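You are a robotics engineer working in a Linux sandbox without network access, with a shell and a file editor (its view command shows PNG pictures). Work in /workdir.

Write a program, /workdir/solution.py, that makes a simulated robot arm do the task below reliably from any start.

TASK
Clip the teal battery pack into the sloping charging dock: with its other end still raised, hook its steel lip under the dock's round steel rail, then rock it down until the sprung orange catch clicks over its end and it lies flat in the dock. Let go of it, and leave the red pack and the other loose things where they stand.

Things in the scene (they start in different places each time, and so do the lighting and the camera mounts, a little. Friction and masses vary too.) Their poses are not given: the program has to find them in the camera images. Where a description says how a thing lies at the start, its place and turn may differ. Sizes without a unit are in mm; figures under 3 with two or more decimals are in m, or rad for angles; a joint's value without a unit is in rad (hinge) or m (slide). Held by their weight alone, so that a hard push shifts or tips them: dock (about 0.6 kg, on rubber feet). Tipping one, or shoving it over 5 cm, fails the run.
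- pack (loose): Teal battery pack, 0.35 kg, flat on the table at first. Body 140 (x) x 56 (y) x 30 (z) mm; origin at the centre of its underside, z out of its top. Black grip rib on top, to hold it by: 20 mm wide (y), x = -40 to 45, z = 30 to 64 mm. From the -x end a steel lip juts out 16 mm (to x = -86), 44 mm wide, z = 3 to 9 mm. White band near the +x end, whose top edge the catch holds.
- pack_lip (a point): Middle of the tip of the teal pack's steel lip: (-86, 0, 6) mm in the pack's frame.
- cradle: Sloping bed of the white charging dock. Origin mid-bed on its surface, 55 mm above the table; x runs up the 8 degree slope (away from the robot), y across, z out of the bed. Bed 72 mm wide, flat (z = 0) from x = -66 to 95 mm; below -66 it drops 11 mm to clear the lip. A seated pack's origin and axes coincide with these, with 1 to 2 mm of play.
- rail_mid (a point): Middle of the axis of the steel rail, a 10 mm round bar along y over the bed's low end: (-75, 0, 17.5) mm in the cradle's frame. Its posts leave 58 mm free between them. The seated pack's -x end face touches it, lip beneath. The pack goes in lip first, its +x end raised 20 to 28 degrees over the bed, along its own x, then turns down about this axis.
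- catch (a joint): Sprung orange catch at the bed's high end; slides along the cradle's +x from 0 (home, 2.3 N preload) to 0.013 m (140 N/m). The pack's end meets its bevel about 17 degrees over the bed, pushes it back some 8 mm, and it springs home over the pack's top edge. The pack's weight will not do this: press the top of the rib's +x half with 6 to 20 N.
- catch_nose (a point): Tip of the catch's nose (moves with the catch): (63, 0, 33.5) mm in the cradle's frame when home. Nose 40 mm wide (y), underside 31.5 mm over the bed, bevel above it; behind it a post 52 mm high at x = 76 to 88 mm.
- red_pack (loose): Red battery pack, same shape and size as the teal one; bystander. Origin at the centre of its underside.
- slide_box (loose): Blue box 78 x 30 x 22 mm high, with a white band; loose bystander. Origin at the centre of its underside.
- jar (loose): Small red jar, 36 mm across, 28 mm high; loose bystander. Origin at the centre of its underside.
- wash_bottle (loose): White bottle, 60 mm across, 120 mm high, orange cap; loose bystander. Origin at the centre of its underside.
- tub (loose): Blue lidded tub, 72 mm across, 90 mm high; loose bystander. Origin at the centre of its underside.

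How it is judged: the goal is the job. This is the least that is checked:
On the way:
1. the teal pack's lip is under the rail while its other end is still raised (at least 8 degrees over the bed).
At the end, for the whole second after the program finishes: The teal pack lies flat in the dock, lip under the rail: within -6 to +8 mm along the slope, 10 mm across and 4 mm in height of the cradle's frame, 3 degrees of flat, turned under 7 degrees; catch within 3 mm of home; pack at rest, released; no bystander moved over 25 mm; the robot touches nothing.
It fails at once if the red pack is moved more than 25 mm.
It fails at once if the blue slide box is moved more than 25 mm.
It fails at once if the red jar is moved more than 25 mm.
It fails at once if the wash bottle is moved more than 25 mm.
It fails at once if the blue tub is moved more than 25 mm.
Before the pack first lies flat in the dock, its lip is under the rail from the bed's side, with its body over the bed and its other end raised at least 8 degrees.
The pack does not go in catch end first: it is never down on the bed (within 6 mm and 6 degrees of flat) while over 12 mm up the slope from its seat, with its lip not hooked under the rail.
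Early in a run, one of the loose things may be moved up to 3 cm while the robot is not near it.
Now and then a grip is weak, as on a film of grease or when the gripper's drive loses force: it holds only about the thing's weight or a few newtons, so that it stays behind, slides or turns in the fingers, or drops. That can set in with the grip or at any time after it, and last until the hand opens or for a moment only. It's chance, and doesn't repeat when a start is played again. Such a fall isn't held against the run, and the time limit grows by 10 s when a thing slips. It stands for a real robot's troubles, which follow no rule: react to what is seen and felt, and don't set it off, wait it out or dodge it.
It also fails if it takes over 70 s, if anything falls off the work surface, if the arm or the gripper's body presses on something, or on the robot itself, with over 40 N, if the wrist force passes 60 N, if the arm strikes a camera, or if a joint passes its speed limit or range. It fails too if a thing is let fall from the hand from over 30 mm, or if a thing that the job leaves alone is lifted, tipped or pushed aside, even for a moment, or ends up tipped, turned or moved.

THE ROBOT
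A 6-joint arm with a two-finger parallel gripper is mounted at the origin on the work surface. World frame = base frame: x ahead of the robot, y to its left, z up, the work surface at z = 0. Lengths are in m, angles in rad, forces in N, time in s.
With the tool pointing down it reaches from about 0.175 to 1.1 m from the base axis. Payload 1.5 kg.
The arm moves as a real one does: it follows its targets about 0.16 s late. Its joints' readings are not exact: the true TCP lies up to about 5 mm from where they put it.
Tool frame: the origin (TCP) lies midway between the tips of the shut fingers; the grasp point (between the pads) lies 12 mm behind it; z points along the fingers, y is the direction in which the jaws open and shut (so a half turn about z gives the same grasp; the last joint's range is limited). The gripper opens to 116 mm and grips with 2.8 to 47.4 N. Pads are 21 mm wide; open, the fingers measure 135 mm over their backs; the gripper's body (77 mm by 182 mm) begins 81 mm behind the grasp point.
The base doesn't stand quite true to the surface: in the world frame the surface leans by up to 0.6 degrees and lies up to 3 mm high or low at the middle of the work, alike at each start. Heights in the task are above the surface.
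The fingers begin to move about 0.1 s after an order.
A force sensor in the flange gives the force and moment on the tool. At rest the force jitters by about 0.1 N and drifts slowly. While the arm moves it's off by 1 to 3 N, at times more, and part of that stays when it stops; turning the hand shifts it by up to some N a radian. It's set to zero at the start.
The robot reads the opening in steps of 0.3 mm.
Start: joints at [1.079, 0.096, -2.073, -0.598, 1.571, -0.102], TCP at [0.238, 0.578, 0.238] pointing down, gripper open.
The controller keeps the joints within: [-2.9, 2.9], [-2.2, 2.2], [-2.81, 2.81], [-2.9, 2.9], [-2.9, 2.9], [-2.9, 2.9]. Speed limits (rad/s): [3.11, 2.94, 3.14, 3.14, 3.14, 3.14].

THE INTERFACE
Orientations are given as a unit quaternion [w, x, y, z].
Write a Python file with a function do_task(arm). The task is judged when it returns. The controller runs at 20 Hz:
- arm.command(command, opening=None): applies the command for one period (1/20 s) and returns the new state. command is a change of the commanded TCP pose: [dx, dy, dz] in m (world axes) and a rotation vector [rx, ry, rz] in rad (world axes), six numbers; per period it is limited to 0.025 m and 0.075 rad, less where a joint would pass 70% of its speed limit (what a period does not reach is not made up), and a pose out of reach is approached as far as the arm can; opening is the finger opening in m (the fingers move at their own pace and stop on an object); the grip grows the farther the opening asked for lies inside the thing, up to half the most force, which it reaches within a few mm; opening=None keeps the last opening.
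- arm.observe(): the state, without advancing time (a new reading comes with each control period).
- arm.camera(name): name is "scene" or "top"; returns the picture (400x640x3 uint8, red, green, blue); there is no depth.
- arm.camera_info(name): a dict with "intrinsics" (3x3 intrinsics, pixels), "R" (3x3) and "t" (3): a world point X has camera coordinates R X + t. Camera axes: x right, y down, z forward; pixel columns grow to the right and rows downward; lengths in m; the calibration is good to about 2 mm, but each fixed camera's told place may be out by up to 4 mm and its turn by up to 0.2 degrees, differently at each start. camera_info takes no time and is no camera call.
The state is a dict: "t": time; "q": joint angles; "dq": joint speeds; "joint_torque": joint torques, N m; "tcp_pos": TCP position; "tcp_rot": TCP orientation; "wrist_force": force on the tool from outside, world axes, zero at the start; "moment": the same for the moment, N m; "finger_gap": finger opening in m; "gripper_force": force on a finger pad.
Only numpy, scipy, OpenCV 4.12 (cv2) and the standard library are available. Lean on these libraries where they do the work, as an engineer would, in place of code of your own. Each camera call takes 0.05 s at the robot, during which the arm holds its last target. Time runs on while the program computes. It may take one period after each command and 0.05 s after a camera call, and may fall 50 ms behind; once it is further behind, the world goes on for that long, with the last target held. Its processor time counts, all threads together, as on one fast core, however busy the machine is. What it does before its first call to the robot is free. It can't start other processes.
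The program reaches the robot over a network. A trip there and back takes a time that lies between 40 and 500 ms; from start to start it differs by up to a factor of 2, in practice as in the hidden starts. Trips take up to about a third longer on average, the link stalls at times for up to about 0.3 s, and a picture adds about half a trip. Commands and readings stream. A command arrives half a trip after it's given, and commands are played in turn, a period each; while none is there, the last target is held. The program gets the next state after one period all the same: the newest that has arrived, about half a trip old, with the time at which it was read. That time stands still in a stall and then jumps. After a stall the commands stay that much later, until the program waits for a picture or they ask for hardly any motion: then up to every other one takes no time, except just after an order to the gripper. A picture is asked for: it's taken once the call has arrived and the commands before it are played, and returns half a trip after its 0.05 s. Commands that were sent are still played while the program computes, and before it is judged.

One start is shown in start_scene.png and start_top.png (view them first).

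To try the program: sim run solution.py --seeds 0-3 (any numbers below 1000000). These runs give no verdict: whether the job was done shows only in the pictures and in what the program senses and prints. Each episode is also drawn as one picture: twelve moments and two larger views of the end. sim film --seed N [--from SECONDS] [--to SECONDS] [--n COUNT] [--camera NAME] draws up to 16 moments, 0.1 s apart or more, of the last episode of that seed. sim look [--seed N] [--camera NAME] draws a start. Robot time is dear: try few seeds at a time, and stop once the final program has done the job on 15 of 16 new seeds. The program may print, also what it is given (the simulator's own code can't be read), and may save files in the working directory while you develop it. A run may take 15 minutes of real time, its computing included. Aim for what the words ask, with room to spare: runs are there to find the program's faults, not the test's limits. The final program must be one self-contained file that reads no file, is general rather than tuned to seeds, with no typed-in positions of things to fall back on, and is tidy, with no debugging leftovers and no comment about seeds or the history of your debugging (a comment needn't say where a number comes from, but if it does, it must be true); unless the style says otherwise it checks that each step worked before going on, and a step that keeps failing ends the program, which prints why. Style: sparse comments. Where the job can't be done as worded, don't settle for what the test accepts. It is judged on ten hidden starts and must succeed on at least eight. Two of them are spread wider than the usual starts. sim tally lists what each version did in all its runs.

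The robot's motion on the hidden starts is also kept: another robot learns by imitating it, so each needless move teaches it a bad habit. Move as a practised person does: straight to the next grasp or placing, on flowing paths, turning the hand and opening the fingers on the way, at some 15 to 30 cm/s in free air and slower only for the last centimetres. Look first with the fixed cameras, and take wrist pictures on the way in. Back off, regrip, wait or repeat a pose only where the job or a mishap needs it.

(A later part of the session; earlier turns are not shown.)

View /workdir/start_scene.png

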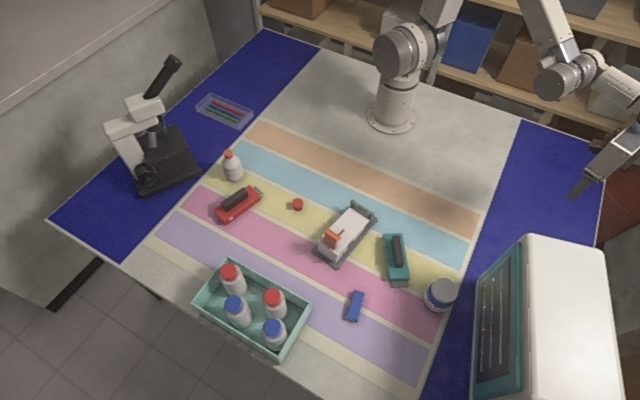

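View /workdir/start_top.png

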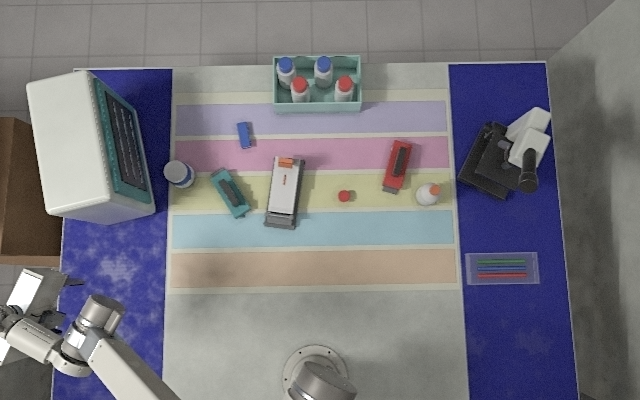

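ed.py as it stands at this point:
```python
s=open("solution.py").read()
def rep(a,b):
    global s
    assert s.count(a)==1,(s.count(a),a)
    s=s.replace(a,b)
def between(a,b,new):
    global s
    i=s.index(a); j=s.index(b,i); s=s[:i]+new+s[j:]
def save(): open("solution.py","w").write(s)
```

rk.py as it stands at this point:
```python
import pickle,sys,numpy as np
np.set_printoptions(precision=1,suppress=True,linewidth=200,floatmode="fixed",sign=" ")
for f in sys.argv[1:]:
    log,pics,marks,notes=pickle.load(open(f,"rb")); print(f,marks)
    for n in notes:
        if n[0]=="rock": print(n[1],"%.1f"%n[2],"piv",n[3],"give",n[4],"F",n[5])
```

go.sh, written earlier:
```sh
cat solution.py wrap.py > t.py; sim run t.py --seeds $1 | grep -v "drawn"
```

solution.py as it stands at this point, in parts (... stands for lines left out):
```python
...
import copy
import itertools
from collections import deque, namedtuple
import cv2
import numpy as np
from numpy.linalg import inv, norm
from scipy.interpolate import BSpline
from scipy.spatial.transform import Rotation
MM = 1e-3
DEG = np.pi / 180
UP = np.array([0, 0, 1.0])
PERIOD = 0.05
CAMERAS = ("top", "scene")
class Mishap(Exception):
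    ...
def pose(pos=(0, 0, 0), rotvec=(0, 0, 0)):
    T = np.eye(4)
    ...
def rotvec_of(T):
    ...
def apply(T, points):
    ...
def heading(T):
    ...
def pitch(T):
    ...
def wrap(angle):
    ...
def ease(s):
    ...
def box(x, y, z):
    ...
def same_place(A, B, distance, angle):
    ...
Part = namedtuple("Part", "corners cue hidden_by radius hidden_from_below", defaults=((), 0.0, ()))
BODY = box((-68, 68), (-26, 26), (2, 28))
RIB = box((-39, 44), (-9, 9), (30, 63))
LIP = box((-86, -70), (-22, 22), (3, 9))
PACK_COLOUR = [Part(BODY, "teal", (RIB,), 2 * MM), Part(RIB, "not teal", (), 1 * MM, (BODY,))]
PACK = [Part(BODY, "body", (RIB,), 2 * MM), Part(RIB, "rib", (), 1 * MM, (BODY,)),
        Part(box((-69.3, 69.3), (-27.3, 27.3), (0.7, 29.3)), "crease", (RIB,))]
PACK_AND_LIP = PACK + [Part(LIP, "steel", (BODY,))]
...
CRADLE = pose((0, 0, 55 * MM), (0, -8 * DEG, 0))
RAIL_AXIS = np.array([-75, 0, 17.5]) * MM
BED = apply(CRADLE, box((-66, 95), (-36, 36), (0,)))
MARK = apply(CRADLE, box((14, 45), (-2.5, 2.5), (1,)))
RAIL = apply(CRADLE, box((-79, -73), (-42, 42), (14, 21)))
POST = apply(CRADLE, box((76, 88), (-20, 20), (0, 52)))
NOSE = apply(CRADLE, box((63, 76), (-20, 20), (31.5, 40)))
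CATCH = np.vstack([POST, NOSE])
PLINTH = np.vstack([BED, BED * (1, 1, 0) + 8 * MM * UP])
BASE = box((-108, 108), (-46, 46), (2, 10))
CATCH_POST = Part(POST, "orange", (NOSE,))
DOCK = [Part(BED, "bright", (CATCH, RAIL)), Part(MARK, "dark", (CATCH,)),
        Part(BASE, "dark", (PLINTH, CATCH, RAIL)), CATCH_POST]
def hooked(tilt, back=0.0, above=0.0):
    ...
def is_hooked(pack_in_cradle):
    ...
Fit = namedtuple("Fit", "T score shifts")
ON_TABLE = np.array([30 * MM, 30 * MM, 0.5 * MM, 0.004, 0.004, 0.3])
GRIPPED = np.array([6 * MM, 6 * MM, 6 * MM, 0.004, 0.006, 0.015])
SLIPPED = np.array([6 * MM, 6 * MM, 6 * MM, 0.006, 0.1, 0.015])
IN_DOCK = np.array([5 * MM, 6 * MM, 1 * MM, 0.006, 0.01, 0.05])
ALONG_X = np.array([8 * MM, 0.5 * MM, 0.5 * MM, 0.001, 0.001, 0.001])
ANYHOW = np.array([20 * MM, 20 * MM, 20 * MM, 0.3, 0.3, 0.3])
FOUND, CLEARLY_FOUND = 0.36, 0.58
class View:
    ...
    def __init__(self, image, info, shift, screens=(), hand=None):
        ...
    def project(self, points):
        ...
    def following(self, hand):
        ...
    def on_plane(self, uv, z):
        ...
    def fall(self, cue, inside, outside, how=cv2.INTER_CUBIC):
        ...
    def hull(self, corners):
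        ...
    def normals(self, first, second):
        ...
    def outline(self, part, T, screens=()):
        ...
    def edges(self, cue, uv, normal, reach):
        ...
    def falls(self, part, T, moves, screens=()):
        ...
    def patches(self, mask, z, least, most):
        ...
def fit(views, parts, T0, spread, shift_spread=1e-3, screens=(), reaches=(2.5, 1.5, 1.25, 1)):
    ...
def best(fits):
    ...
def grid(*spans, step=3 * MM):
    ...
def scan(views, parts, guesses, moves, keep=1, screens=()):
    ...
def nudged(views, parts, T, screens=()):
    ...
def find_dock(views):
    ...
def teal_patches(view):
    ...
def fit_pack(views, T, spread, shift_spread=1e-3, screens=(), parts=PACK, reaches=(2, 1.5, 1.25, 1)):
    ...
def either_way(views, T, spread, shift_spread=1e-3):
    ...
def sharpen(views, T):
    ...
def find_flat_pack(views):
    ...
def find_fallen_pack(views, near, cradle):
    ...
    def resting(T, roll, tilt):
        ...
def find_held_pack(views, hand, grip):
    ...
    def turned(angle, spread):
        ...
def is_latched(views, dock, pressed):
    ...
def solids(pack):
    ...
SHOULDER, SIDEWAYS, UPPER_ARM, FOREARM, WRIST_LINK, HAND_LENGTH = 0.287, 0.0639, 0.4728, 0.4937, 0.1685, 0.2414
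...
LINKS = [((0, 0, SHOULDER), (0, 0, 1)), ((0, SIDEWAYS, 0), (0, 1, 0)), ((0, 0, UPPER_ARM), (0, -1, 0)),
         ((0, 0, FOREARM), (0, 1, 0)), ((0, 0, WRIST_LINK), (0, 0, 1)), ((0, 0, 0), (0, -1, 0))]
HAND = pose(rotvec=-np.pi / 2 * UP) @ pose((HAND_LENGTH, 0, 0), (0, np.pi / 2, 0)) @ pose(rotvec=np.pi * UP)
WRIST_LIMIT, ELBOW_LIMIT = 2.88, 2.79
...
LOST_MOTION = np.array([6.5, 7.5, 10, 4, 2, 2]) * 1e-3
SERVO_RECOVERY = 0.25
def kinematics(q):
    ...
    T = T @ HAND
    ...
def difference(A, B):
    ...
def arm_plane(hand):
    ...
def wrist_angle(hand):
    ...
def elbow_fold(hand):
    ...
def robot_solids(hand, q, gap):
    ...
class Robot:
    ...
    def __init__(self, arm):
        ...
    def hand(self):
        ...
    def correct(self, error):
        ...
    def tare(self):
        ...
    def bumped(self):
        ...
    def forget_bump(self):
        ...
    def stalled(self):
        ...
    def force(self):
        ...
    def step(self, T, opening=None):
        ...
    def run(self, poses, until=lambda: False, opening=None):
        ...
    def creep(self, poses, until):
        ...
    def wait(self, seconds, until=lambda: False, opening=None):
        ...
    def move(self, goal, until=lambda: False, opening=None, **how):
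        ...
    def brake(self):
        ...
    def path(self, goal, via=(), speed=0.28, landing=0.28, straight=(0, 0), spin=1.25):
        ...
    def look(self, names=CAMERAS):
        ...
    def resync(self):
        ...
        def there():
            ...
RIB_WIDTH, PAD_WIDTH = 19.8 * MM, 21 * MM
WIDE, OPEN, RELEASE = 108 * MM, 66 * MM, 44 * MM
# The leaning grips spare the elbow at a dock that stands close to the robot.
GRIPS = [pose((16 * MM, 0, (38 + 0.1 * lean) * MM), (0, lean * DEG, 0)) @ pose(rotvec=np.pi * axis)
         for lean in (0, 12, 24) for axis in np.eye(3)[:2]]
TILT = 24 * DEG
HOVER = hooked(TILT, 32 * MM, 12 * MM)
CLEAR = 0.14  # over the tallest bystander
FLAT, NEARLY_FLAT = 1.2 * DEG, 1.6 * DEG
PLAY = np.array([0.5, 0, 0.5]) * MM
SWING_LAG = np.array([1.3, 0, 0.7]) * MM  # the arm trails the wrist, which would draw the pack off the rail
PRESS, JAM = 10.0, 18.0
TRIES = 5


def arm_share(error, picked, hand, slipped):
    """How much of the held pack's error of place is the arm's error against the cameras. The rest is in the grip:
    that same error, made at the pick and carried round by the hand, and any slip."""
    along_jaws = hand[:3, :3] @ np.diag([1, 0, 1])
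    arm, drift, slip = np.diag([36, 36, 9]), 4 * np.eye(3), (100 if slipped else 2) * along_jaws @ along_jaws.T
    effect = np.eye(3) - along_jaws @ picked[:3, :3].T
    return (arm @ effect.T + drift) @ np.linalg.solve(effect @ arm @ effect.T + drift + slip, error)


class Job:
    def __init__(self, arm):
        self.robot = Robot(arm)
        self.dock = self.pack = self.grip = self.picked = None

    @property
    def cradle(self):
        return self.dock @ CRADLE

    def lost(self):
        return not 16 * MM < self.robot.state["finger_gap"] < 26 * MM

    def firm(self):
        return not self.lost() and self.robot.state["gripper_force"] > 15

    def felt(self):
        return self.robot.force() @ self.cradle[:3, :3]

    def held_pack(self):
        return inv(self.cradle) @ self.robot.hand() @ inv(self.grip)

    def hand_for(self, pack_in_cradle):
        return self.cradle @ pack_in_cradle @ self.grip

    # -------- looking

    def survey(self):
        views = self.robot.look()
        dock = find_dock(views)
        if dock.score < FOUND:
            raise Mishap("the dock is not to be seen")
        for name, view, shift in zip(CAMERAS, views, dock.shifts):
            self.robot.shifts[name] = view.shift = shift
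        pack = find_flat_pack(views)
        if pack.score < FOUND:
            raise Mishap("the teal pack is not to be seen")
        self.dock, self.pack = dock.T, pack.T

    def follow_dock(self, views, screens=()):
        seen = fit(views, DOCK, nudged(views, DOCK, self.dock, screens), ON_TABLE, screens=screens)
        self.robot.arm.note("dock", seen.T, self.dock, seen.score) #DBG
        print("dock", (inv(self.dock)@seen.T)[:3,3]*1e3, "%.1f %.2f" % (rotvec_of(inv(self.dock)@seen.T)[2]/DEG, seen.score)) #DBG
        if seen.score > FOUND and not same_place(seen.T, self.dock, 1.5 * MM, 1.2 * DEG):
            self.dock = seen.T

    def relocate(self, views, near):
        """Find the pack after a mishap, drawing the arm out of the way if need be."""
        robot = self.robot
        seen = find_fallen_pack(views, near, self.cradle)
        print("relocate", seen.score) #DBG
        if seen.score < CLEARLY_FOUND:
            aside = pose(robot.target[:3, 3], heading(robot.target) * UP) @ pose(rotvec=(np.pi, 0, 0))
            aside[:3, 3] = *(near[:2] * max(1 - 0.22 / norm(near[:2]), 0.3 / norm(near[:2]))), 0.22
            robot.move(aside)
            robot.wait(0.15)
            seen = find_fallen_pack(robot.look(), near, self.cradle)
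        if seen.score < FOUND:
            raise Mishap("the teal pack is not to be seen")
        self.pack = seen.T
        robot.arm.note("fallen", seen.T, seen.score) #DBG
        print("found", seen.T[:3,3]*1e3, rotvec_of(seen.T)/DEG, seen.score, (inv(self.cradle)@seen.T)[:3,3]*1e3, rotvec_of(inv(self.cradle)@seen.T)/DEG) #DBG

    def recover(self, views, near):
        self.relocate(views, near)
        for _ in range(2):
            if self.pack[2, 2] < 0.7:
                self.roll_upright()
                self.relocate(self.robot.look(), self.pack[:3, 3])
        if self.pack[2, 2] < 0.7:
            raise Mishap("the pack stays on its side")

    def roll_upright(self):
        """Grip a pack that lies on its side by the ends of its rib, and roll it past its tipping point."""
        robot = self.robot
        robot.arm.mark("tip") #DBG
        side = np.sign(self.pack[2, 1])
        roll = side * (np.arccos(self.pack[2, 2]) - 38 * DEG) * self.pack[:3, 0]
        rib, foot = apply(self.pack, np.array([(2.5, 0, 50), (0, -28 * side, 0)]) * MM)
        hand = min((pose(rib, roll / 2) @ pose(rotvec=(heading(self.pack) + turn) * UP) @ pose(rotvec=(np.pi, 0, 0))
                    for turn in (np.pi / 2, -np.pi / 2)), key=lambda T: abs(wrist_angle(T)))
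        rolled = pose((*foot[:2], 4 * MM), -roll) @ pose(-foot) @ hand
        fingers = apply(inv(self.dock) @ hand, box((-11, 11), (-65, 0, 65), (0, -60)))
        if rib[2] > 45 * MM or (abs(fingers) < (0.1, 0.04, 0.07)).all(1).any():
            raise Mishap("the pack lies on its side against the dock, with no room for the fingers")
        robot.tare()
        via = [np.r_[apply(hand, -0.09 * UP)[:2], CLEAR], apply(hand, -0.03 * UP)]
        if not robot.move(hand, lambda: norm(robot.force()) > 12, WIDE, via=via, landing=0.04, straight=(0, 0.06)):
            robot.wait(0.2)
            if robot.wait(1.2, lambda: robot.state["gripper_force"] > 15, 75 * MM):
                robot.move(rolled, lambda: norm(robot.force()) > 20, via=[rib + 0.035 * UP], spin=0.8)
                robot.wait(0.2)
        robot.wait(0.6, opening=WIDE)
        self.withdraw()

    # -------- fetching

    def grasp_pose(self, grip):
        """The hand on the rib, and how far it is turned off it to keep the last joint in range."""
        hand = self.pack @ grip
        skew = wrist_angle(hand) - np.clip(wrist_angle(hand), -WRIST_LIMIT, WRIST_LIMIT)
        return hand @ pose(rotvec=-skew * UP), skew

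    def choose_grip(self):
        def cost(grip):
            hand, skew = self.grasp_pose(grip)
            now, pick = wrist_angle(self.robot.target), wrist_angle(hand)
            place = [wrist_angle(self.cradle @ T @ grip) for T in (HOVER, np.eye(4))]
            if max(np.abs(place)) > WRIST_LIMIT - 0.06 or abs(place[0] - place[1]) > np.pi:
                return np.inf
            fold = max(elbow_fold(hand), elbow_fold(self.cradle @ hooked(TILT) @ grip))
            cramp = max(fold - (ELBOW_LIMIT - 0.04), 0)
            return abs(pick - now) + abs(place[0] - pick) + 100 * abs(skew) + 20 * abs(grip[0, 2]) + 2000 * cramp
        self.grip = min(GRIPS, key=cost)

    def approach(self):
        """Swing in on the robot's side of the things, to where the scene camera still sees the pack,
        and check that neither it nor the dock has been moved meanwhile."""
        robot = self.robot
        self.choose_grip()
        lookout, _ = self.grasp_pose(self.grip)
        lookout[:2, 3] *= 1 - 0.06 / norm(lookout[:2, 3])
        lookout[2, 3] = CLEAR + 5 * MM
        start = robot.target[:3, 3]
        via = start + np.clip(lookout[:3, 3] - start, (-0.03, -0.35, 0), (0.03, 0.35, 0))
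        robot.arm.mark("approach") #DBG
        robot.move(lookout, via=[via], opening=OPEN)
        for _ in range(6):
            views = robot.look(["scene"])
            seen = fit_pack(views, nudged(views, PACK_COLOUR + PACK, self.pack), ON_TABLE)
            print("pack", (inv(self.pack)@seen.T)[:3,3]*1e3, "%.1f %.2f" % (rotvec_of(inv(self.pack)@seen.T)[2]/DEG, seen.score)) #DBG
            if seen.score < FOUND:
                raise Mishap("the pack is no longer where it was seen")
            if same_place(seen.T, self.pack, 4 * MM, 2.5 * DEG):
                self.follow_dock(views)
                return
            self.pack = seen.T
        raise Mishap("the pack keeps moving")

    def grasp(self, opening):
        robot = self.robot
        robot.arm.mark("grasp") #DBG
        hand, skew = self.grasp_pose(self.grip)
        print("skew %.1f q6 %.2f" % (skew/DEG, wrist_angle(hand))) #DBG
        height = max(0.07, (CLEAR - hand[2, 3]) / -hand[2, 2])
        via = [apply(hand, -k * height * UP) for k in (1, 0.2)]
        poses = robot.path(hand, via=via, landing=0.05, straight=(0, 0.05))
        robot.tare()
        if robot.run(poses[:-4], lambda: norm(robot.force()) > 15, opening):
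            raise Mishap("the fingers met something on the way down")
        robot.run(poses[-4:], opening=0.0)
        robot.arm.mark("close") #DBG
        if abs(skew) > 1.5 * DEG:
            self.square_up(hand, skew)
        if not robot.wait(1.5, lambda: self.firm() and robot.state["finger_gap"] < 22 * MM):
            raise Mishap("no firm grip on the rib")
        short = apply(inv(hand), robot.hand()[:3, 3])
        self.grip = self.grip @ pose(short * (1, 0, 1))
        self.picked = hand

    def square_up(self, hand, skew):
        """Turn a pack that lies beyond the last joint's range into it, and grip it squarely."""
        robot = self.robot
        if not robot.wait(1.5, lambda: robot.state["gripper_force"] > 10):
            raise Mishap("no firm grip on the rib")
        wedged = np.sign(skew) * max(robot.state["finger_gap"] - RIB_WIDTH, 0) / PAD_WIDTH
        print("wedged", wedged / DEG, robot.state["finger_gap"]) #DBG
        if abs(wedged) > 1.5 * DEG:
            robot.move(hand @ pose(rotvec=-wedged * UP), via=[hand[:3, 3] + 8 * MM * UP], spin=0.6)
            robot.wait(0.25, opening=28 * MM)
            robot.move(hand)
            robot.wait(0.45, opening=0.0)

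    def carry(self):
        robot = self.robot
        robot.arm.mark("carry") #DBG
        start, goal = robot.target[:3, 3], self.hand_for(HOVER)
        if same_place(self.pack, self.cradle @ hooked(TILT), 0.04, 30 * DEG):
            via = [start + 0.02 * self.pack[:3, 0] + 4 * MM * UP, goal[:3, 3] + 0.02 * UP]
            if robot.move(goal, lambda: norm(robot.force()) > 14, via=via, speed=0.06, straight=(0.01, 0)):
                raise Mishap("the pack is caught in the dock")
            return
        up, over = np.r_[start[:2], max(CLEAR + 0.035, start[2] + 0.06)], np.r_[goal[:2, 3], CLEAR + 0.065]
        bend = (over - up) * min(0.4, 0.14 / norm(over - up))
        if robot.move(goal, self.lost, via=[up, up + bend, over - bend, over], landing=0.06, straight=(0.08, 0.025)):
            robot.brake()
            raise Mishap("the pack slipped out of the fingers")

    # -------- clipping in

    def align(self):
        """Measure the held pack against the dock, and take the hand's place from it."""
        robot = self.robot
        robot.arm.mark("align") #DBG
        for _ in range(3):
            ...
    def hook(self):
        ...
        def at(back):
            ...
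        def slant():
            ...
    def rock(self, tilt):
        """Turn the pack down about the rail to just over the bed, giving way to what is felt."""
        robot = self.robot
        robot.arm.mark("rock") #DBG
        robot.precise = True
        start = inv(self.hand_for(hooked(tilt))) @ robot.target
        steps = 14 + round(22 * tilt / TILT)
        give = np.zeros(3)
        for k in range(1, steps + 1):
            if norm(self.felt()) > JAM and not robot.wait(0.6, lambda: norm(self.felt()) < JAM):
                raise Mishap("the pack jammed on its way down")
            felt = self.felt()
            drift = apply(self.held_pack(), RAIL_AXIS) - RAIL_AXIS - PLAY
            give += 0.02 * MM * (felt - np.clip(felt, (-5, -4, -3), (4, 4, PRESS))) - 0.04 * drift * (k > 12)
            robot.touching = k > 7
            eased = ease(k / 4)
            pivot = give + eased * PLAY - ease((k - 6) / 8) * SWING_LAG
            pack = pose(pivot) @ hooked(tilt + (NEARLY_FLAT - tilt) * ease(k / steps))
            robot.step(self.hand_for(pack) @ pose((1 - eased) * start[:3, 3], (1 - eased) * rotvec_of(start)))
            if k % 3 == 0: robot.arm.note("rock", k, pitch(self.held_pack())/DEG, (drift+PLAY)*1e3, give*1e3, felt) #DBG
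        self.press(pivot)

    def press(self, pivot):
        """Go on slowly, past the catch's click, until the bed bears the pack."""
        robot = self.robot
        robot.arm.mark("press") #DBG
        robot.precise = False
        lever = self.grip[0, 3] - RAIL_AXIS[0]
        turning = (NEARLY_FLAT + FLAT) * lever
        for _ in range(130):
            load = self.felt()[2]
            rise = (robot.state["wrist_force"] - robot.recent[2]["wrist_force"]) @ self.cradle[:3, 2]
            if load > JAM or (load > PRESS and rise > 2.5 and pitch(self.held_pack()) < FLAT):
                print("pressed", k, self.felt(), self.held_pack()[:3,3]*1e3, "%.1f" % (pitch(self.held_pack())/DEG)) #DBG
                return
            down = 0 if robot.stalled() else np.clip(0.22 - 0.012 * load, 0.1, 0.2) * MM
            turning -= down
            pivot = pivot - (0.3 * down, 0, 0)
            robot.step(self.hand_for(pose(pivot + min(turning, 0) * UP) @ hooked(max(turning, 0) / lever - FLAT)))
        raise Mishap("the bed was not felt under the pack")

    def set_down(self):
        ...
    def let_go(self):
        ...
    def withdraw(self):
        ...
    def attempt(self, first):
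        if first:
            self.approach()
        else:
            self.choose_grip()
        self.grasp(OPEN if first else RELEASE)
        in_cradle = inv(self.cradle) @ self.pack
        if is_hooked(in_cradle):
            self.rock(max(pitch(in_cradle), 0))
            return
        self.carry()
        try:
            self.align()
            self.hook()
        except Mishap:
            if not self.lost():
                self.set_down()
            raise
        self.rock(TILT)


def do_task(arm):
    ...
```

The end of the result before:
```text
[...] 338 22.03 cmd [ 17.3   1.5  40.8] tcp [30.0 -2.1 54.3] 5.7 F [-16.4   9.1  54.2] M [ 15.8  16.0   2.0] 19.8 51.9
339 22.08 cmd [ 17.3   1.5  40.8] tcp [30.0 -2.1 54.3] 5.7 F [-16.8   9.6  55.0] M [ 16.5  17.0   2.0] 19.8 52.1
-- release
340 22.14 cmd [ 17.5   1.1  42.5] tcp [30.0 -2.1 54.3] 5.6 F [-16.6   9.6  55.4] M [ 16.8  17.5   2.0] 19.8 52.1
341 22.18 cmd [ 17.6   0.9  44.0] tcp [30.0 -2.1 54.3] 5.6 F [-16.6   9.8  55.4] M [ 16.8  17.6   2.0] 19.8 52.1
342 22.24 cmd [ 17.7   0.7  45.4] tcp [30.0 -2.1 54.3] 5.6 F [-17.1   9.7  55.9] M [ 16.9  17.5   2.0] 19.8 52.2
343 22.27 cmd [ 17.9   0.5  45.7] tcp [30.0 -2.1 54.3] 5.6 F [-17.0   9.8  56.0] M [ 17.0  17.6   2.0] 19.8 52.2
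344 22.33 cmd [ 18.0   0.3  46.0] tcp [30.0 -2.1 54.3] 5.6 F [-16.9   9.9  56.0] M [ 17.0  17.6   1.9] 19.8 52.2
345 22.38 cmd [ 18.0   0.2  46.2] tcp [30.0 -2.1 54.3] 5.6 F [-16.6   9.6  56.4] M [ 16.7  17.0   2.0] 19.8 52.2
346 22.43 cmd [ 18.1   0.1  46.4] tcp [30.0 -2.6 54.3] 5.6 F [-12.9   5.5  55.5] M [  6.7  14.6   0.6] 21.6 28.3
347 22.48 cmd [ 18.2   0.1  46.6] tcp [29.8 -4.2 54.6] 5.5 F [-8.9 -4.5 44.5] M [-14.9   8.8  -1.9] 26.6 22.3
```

```bash
cd /workdir && cat > e10.py <<'E'
from ed import *
rep('''PLAY = np.array([0.5, 0, 0.5]) * MM
SWING_LAG = np.array([1.3, 0, 0.7]) * MM  # the arm trails the wrist, which would draw the pack off the rail
''','''# A pack that leaves the rail while it turns sticks on the catch, and the arm trails the wrist in a swing.
SNUG, SWING_LAG = np.array([(-1.5, 0, 0.3), (2.0, 0, 0.8)]) * MM
''')
import ed; ed.s=ed.s.replace("PLAY","SNUG")
rep('''        give = np.zeros(3)
''','''        give, trail = np.zeros(3), []
''')
rep('''            if norm(self.felt()) > JAM and not robot.wait(0.6, lambda: norm(self.felt()) < JAM):
                raise Mishap("the pack jammed on its way down")
            felt = self.felt()
''','''            felt = self.felt()
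            if norm(felt) > (14 if pitch(self.held_pack()) > PAST_BEVEL else 24):
                robot.run(trail[-3:-12:-3], opening=RELEASE)
                raise Mishap("the pack jammed on its way down")
''')
rep('''            if k % 3 == 0:''','''            trail.append(robot.target)
            if k % 3 == 0:''')
rep("FLAT, NEARLY_FLAT = 1.2 * DEG, 1.6 * DEG","FLAT, NEARLY_FLAT, PAST_BEVEL = 1.2 * DEG, 1.6 * DEG, 12 * DEG")
rep("PRESS, JAM = 10.0, 18.0","PRESS, HARD_PRESS = 10.0, 18.0")
rep("load > JAM or","load > HARD_PRESS or")
between("        if same_place(self.pack, self.cradle @ hooked(TILT)","        up, over","")
rep('''    # -------- clipping in
''','''    def draw_out(self):
        """Turn a pack that is propped in the dock up off the catch, and draw it back from the rail."""
        robot = self.robot
        robot.arm.mark("draw") #DBG

        def caught():
            return norm(robot.force()) > 20

        back = max((apply(self.held_pack(), RAIL_AXIS) - RAIL_AXIS)[0], 0) + 2 * MM
        via = [self.hand_for(hooked(TILT, max(back, 22 * MM)))[:3, 3]]
        if (robot.move(self.hand_for(hooked(TILT, back)), caught, speed=0.06, spin=0.4)
                or robot.move(self.hand_for(HOVER), caught, via=via, speed=0.06)):
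            raise Mishap("the pack is caught in the dock")

    # -------- clipping in
''')
rep('''        if is_hooked(in_cradle):
            self.rock(max(pitch(in_cradle), 0))
            return
        self.carry()
''','''        if is_hooked(in_cradle) and pitch(in_cradle) < PAST_BEVEL:
            self.rock(max(pitch(in_cradle), 0))
            return
        if same_place(in_cradle, hooked(TILT), 0.04, 20 * DEG):
            self.draw_out()
        else:
            self.carry()
''')
save()
E
python e10.py; sh go.sh 100,9,11; python rk.py $(ls -t logs/*|head -3)
```

```text
seed 100: ran (60.65 s, 6.12 s of it while the program computed)
  peaks (forces smoothed over 0.04 s; joint_speed as a share of its limit): {'wrist_N': 38.78, 'joint_speed': 0.34}
  printed:
    pack [-14.7    0.68  -0.  ] -0.2 0.51
    pack [-9.95 -0.46  0.  ] 0.3 0.60
    pack [ 0.13 -0.03  0.  ] 0.2 0.60
    dock [-20.37   3.82   0.02] -0.3 0.65
    skew 0.0 q6 -0.13
      held scores 0.57 0.60 [-0.    0.37 -0.05]
    dock [0.07 0.22 0.02] 0.7 0.60
    held [ 1.62 -1.07  2.92] [-0.    0.03 -0.09] 0.57 lag [0.18 0.44 0.86] q6 2.78 2.78
    offset [ 0.84 -0.88  1.69]
    touch -0.3 0.8 [ 0.52 -1.28  0.64] 51
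      again [ 4.24 -0.29  0.99] 13
    Attempt 1: the pack jammed on its way down.
    dock [-4.62  0.29  0.01] 0.4 0.61
    final [-3.81 -5.13  0.12] [-0.01  0.01 -2.48] 0.31 [0.38 0.61] catch -0.4 0.16
    relocate 0.6067207164813143
    found [ 552.53 -292.17   79.16] [ -3.7  -26.31 -14.19] 0.6067207164813143 [ 1.17 -1.55 24.18] [ -0.69 -18.47  -1.3 ]
    skew 0.0 q6 2.77
      held scores 0.59 0.59 [-0.    0.3  -0.19]
    dock [ 0.24 -0.31  0.03] 0.2 0.58
    held [ 0.04 -0.53 -1.56] [-0.   -0.02 -0.23] 0.59 lag [-0.01  0.56  0.5 ] q6 2.77 2.77
    offset [ 1.9  -1.65  0.87]
    touch -1.4 0.9 [ 1.63 -0.01  0.87] 28
      again [5.82 0.38 2.04] 19
    Attempt 2: the pack jammed on its way down.
    dock [-4.06 -0.05  0.  ] 0.3 0.58
    final [-4.93 -4.93  0.05] [-0.01 -0.01 -2.27] 0.31 [0.36 0.6 ] catch -0.2 0.13
    relocate 0.606351982734096
    found [ 548.56 -290.72   79.57] [ -3.6  -26.28 -13.72] 0.606351982734096 [ 1.12 -1.   24.6 ] [ -0.62 -18.42  -1.13]
    skew 0.0 q6 2.76
      held scores 0.61 0.62 [ 0.01 -0.46 -0.05]
    dock [-0.06 -0.23  0.  ] 0.1 0.56
    held [0.68 0.44 0.26] [-0.   -0.06 -0.2 ] 0.61 lag [-0.    0.56  0.51] q6 2.76 2.76
    offset [ 3.44 -1.41  1.88]
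    touch 0.0 0.8 [2.1  0.11 0.28] 8
    Attempt 3: the pack jammed on its way down.
    dock [-3.57 -0.39  0.03] -0.1 0.58
    final [-3.18 -4.62  0.12] [ 0.   -0.   -2.29] 0.32 [0.38 0.61] catch -0.7 0.15
    relocate 0.6066064243952164
    found [ 545.21 -290.2    78.9 ] [ -2.76 -26.45 -13.43] 0.6066064243952164 [ 1.21 -0.87 23.88] [  0.28 -18.49  -0.83]
    skew 0.0 q6 2.75
      held scores 0.58 0.59 [ 0.01 -0.38 -0.03]
    dock [-0.2  -0.22  0.01] 0.1 0.58
    held [ 0.65 -0.74  0.18] [ 0.   -0.05 -0.26] 0.58 lag [-0.02  0.56  0.51] q6 2.75 2.75
    offset [ 3.72 -2.07  2.08]
    touch -0.4 0.9 [ 1.27 -0.52  0.01] 0
    Attempt 4: the pack jammed on its way down.
    dock [-4.   -0.03  0.02] 0.2 0.60
    final [-2.9  -4.39  0.09] [ 0.02 -0.04 -2.31] 0.34 [0.4  0.62] catch 0.2 0.14
    relocate 0.6279274399122206
    found [ 541.85 -288.63   79.13] [ -2.47 -26.69 -13.56] 0.6279274399122206 [ 1.63 -0.09 24.05] [  0.53 -18.68  -1.21]
    skew 0.0 q6 2.75
      held scores 0.60 0.60 [ 0.   -0.4   0.09]
    dock [-0.07 -0.01  0.03] 0.2 0.57
    held [ 0.67 -0.48 -0.04] [-0.   -0.05  0.01] 0.60 lag [-0.02  0.56  0.5 ] q6 2.74 2.75
    offset [ 4.5  -2.57  2.36]
    touch 0.1 0.8 [1.82 0.14 0.49] 15
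    Attempt 5: the pack jammed on its way down.
    dock [-3.44 -0.19  0.01] 0.3 0.58
    final [-3.57 -4.42  0.08] [ 0.01 -0.02 -2.12] 0.34 [0.39 0.64] catch -0.3 0.16
    relocate 0.6370443677458928
    found [ 538.05 -288.72   78.66] [ -2.81 -26.43 -13.12] 0.6370443677458928 [ 1.32 -0.84 23.6 ] [  0.15 -18.46  -1.  ]
    Stopped: the pack is still not latched after 5 attempts.
    logs/16035_24834.pkl
seed 9: ran (17.35 s, 0.6 s of it while the program computed)
  peaks (forces smoothed over 0.04 s; joint_speed as a share of its limit): {'wrist_N': 25.25, 'joint_speed': 0.34}
  printed:
    pack [ 17.76 -16.04   0.  ] 1.1 0.64
    pack [-0.54 -0.43 -0.  ] -0.3 0.65
    dock [-0.03 -0.18 -0.02] -0.1 0.67
    skew 0.0 q6 -0.11
      held scores 0.78 0.78 [ 0.03 -0.52 -0.12]
    dock [-0.56  0.2  -0.  ] -0.1 0.61
    held [7.34 5.38 4.06] [ 0.01 -0.12 -0.43] 0.78 lag [-0.03  0.77  0.67] q6 2.15 2.15
    offset [4.15 4.94 1.76]
    touch 0.7 0.7 [1.38 0.09 0.88] 33
      again [ 5.29 -0.08  1.74] 18
    Traceback (most recent call last):
      File "/workdir/t.py", line 995, in do_task
        try: _task(a)
             ~~~~~^^^
      File "/workdir/t.py", line 962, in do_task
        job.attempt(first=attempt == 0)
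        ~~~~~~~~~~~^^^^^^^^^^^^^^^^^^^^
      File "/workdir/t.py", line 953, in attempt
        self.rock(TILT)
        ~~~~~~~~~^^^^^^
      File "/workdir/t.py", line 888, in rock
        self.press(pivot)
        ~~~~~~~~~~^^^^^^^
      File "/workdir/t.py", line 901, in press
        print("pressed", k, self.felt(), self.held_pack()[:3,3]*1e3, "%.1f" % (pitch(self.held_pack())/DEG)) #DBG
                         ^
    NameError: name 'k' is not defined
    
    logs/16002_24833.pkl
seed 11: ran (19.07 s, 0.73 s of it while the program computed)
  peaks (forces smoothed over 0.04 s; joint_speed as a share of its limit): {'wrist_N': 29.22, 'joint_speed': 0.35}
  printed:
    pack [ -8.1  -19.82  -0.  ] 0.6 0.57
    pack [-0.41  0.12 -0.01] -0.2 0.57
    dock [-0.15 -0.18  0.02] 0.1 0.63
    skew 0.0 q6 -1.31
      held scores 0.61 0.61 [ 0.   -0.42  0.08]
    dock [ 0.05 -0.29 -0.04] 0.2 0.60
    held [-6.29  3.46 -6.23] [-0.   -0.02  0.02] 0.61 lag [0.14 0.34 0.88] q6 0.81 0.81
    offset [-1.48  2.33 -5.71]
    touch -2.0 0.4 [-0.15 -2.02 -0.09] -148
    Traceback (most recent call last):
      File "/workdir/t.py", line 995, in do_task
        try: _task(a)
             ~~~~~^^^
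      File "/workdir/t.py", line 962, in do_task
        job.attempt(first=attempt == 0)
        ~~~~~~~~~~~^^^^^^^^^^^^^^^^^^^^
      File "/workdir/t.py", line 953, in attempt
        self.rock(TILT)
        ~~~~~~~~~^^^^^^
      File "/workdir/t.py", line 888, in rock
        self.press(pivot)
        ~~~~~~~~~~^^^^^^^
      File "/workdir/t.py", line 901, in press
        print("pressed", k, self.felt(), self.held_pack()[:3,3]*1e3, "%.1f" % (pitch(self.held_pack())/DEG)) #DBG
                         ^
    NameError: name 'k' is not defined
    
    logs/16003_24835.pkl
3 run
logs/16035_24834.pkl [(0, 'approach'), (53, 'grasp'), (75, 'close'), (85, 'carry'), (170, 'align'), (174, 'hook'), (228, 'rock'), (252, 'release'), (273, 'grasp'), (290, 'close'), (297, 'draw'), (327, 'align'), (331, 'hook'), (387, 'rock'), (412, 'release'), (433, 'grasp'), (450, 'close'), (457, 'draw'), (487, 'align'), (491, 'hook'), (537, 'rock'), (562, 'release'), (584, 'grasp'), (601, 'close'), (609, 'draw'), (639, 'align'), (643, 'hook'), (691, 'rock'), (716, 'release'), (737, 'grasp'), (754, 'close'), (762, 'draw'), (792, 'align'), (796, 'hook'), (844, 'rock'), (869, 'release')]
3 24.1 piv [-0.8  0.3  0.8] give [ 0.0  0.0  0.0] F [ 4.0 -0.6  3.5]
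6 24.1 piv [-1.1  0.3  0.6] give [ 0.0  0.0  0.0] F [ 4.1 -0.6  3.1]
9 23.7 piv [-1.3  0.3  0.6] give [ 0.0  0.0  0.0] F [ 5.1  0.1  4.3]
12 22.4 piv [-2.9 -0.1 -0.0] give [ 0.0  0.0  0.0] F [ 2.6  0.2  0.8]
15 20.7 piv [-2.8  0.2  0.4] give [ 0.2 -0.0  0.0] F [-1.2 -0.3  0.1]
18 19.2 piv [-3.0  0.3  0.5] give [ 0.4 -0.0 -0.0] F [ 0.5 -0.9  0.8]
21 16.6 piv [-2.7  0.1  1.1] give [ 0.6 -0.1 -0.1] F [-3.3 -0.1  5.6]
3 24.1 piv [-1.5  0.1  0.4] give [ 0.0  0.0  0.0] F [ 4.0 -0.4  4.1]
6 24.0 piv [-2.1  0.2  0.1] give [ 0.0  0.0  0.0] F [ 4.2  0.1  4.0]
9 23.8 piv [-2.3  0.1  0.0] give [ 0.1  0.0  0.0] F [ 5.1 -0.1  5.2]
12 22.5 piv [-3.1 -0.2 -0.2] give [ 0.1  0.0  0.0] F [ 1.1  0.7  1.3]
15 21.1 piv [-2.9  0.1  0.3] give [ 0.2  0.0  0.0] F [-0.6 -0.8  1.0]
18 19.2 piv [-2.5  0.2  0.8] give [ 0.4 -0.0 -0.0] F [-0.9 -0.9  0.8]
21 17.2 piv [-3.3  0.2  0.5] give [ 0.5 -0.0 -0.1] F [-0.1 -1.8  1.3]
3 24.1 piv [-0.5  0.3  0.8] give [ 0.0  0.0  0.0] F [ 3.2  0.5  1.9]
6 24.1 piv [-0.6  0.2  0.8] give [ 0.0  0.0  0.0] F [ 5.0  0.7  3.0]
9 24.1 piv [-0.9  0.1  0.7] give [ 0.0  0.0  0.0] F [ 4.4  0.5  3.6]
12 23.2 piv [-2.2 -0.5  0.4] give [ 0.1  0.0  0.0] F [ 3.9  0.3  2.4]
15 21.6 piv [-2.2 -0.4  0.7] give [ 0.2  0.1 -0.0] F [ 1.9  0.3  0.4]
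18 19.9 piv [-2.2  0.0  0.9] give [ 0.3  0.1 -0.1] F [ 0.2 -0.4  1.6]
21 17.5 piv [-2.3 -0.0  1.1] give [ 0.3  0.1 -0.2] F [ 0.3 -0.4  3.0]
3 24.1 piv [-0.5  0.1  0.8] give [ 0.0  0.0  0.0] F [ 2.9 -0.5  0.9]
6 24.1 piv [-0.8  0.0  0.7] give [ 0.0  0.0  0.0] F [ 4.1 -0.2  3.6]
9 24.0 piv [-1.0  0.0  0.7] give [ 0.0  0.0  0.0] F [ 4.4 -0.6  3.3]
12 23.0 piv [-2.4 -0.4  0.3] give [ 0.0  0.0  0.0] F [ 2.6 -0.4  1.4]
15 21.3 piv [-2.4 -0.2  0.6] give [ 0.1  0.0 -0.0] F [-0.6 -1.1 -0.2]
18 19.3 piv [-2.4 -0.1  0.9] give [ 0.2  0.0 -0.1] F [-0.3 -1.1  0.0]
21 17.5 piv [-2.6 -0.2  1.0] give [ 0.3  0.1 -0.2] F [-3.7 -0.3  4.7]
3 24.1 piv [-0.5  0.1  0.8] give [ 0.0  0.0  0.0] F [ 2.2  0.5  1.8]
6 24.2 piv [-0.6  0.0  0.8] give [ 0.0  0.0  0.0] F [ 4.8  0.7  3.4]
9 24.0 piv [-0.7 -0.0  0.9] give [ 0.1  0.0  0.0] F [ 4.5  0.9  3.4]
12 22.9 piv [-2.2 -0.5  0.4] give [ 0.1  0.0  0.0] F [ 4.1  0.9  2.8]
15 21.3 piv [-2.2 -0.3  0.7] give [ 0.2  0.1 -0.0] F [ 1.2 -0.2  0.5]
18 19.4 piv [-2.2 -0.2  1.0] give [ 0.3  0.1 -0.1] F [ 0.6 -1.4  0.4]
21 17.1 piv [-2.2 -0.3  1.1] give [ 0.3  0.1 -0.2] F [ 2.5 -0.2  1.8]
logs/16003_24835.pkl [(0, 'approach'), (70, 'grasp'), (91, 'close'), (101, 'carry'), (168, 'align'), (172, 'hook'), (219, 'rock'), (255, 'press')]
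3 24.2 piv [-0.3  0.3  0.3] give [ 0.0  0.0  0.0] F [ 1.1 -2.4  0.5]
6 24.2 piv [-0.5  0.6  0.3] give [ 0.0  0.0  0.0] F [ 1.6 -1.9  1.2]
9 23.7 piv [-1.5  1.3  0.5] give [ 0.0  0.0  0.0] F [ 2.8 -1.2  1.3]
12 22.6 piv [-2.0  1.4  0.9] give [ 0.0  0.0  0.0] F [ 1.4 -1.5  0.0]
15 20.9 piv [-1.7  1.4  1.2] give [ 0.0 -0.2 -0.1] F [-0.9 -0.6  0.1]
18 18.7 piv [-1.0  1.5  1.6] give [ 0.0 -0.3 -0.2] F [-1.2 -1.9  0.3]
21 16.1 piv [-0.7  1.6  1.7] give [-0.1 -0.5 -0.4] F [ 0.0 -1.9  0.6]
24 13.4 piv [-0.7  1.8  1.9] give [-0.2 -0.7 -0.6] F [-2.9 -0.7  3.5]
27 11.0 piv [-0.4  2.3  2.3] give [-0.3 -1.0 -0.8] F [-4.9  2.3  1.0]
30 8.6 piv [-0.0  1.5  1.8] give [-0.5 -1.2 -1.0] F [ 0.4 -0.2  2.0]
33 8.1 piv [ 0.1  1.4  1.7] give [-0.7 -1.4 -1.2] F [ 1.4 -0.5  2.6]
36 4.3 piv [ 0.5  1.1  1.4] give [-0.9 -1.5 -1.3] F [ 2.9  0.1  2.7]
logs/16002_24833.pkl [(0, 'approach'), (58, 'grasp'), (78, 'close'), (88, 'carry'), (156, 'align'), (160, 'hook'), (214, 'rock'), (250, 'press')]
3 24.1 piv [-1.4 -0.1  0.2] give [ 0.0  0.0  0.0] F [ 4.3 -0.2  3.6]
6 24.0 piv [-1.7  0.0  0.1] give [ 0.0  0.0  0.0] F [ 4.1 -0.7  3.4]
9 23.5 piv [-2.8 -0.4  0.0] give [ 0.0  0.0  0.0] F [ 2.6 -0.2  2.7]
12 22.4 piv [-3.2  0.2  0.4] give [ 0.0  0.0  0.0] F [-0.6  0.1  0.3]
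15 20.7 piv [-2.5  0.1  0.9] give [ 0.2 -0.0 -0.1] F [-0.8  0.3 -0.0]
18 18.9 piv [-1.2 -0.8  1.8] give [ 0.2  0.1 -0.2] F [-0.2 -0.1  0.3]
21 16.6 piv [-1.3 -1.4  2.1] give [ 0.1  0.2 -0.4] F [-3.1 -0.4  3.1]
24 14.0 piv [-1.4 -1.4  1.9] give [ 0.1  0.4 -0.6] F [-4.3  0.2  3.8]
27 11.3 piv [-0.9 -1.6  1.9] give [ 0.1  0.6 -0.8] F [-1.0 -0.7  1.2]
30 8.8 piv [-1.0 -0.6  1.4] give [-0.0  0.7 -1.0] F [-1.4 -0.8  1.8]
33 6.2 piv [-0.6 -0.4  0.2] give [-0.1  0.7 -1.0] F [-0.2  1.1  5.7]
36 4.4 piv [-0.2 -0.7 -0.4] give [-0.2  0.8 -1.0] F [ 1.4  0.3  8.8]
```

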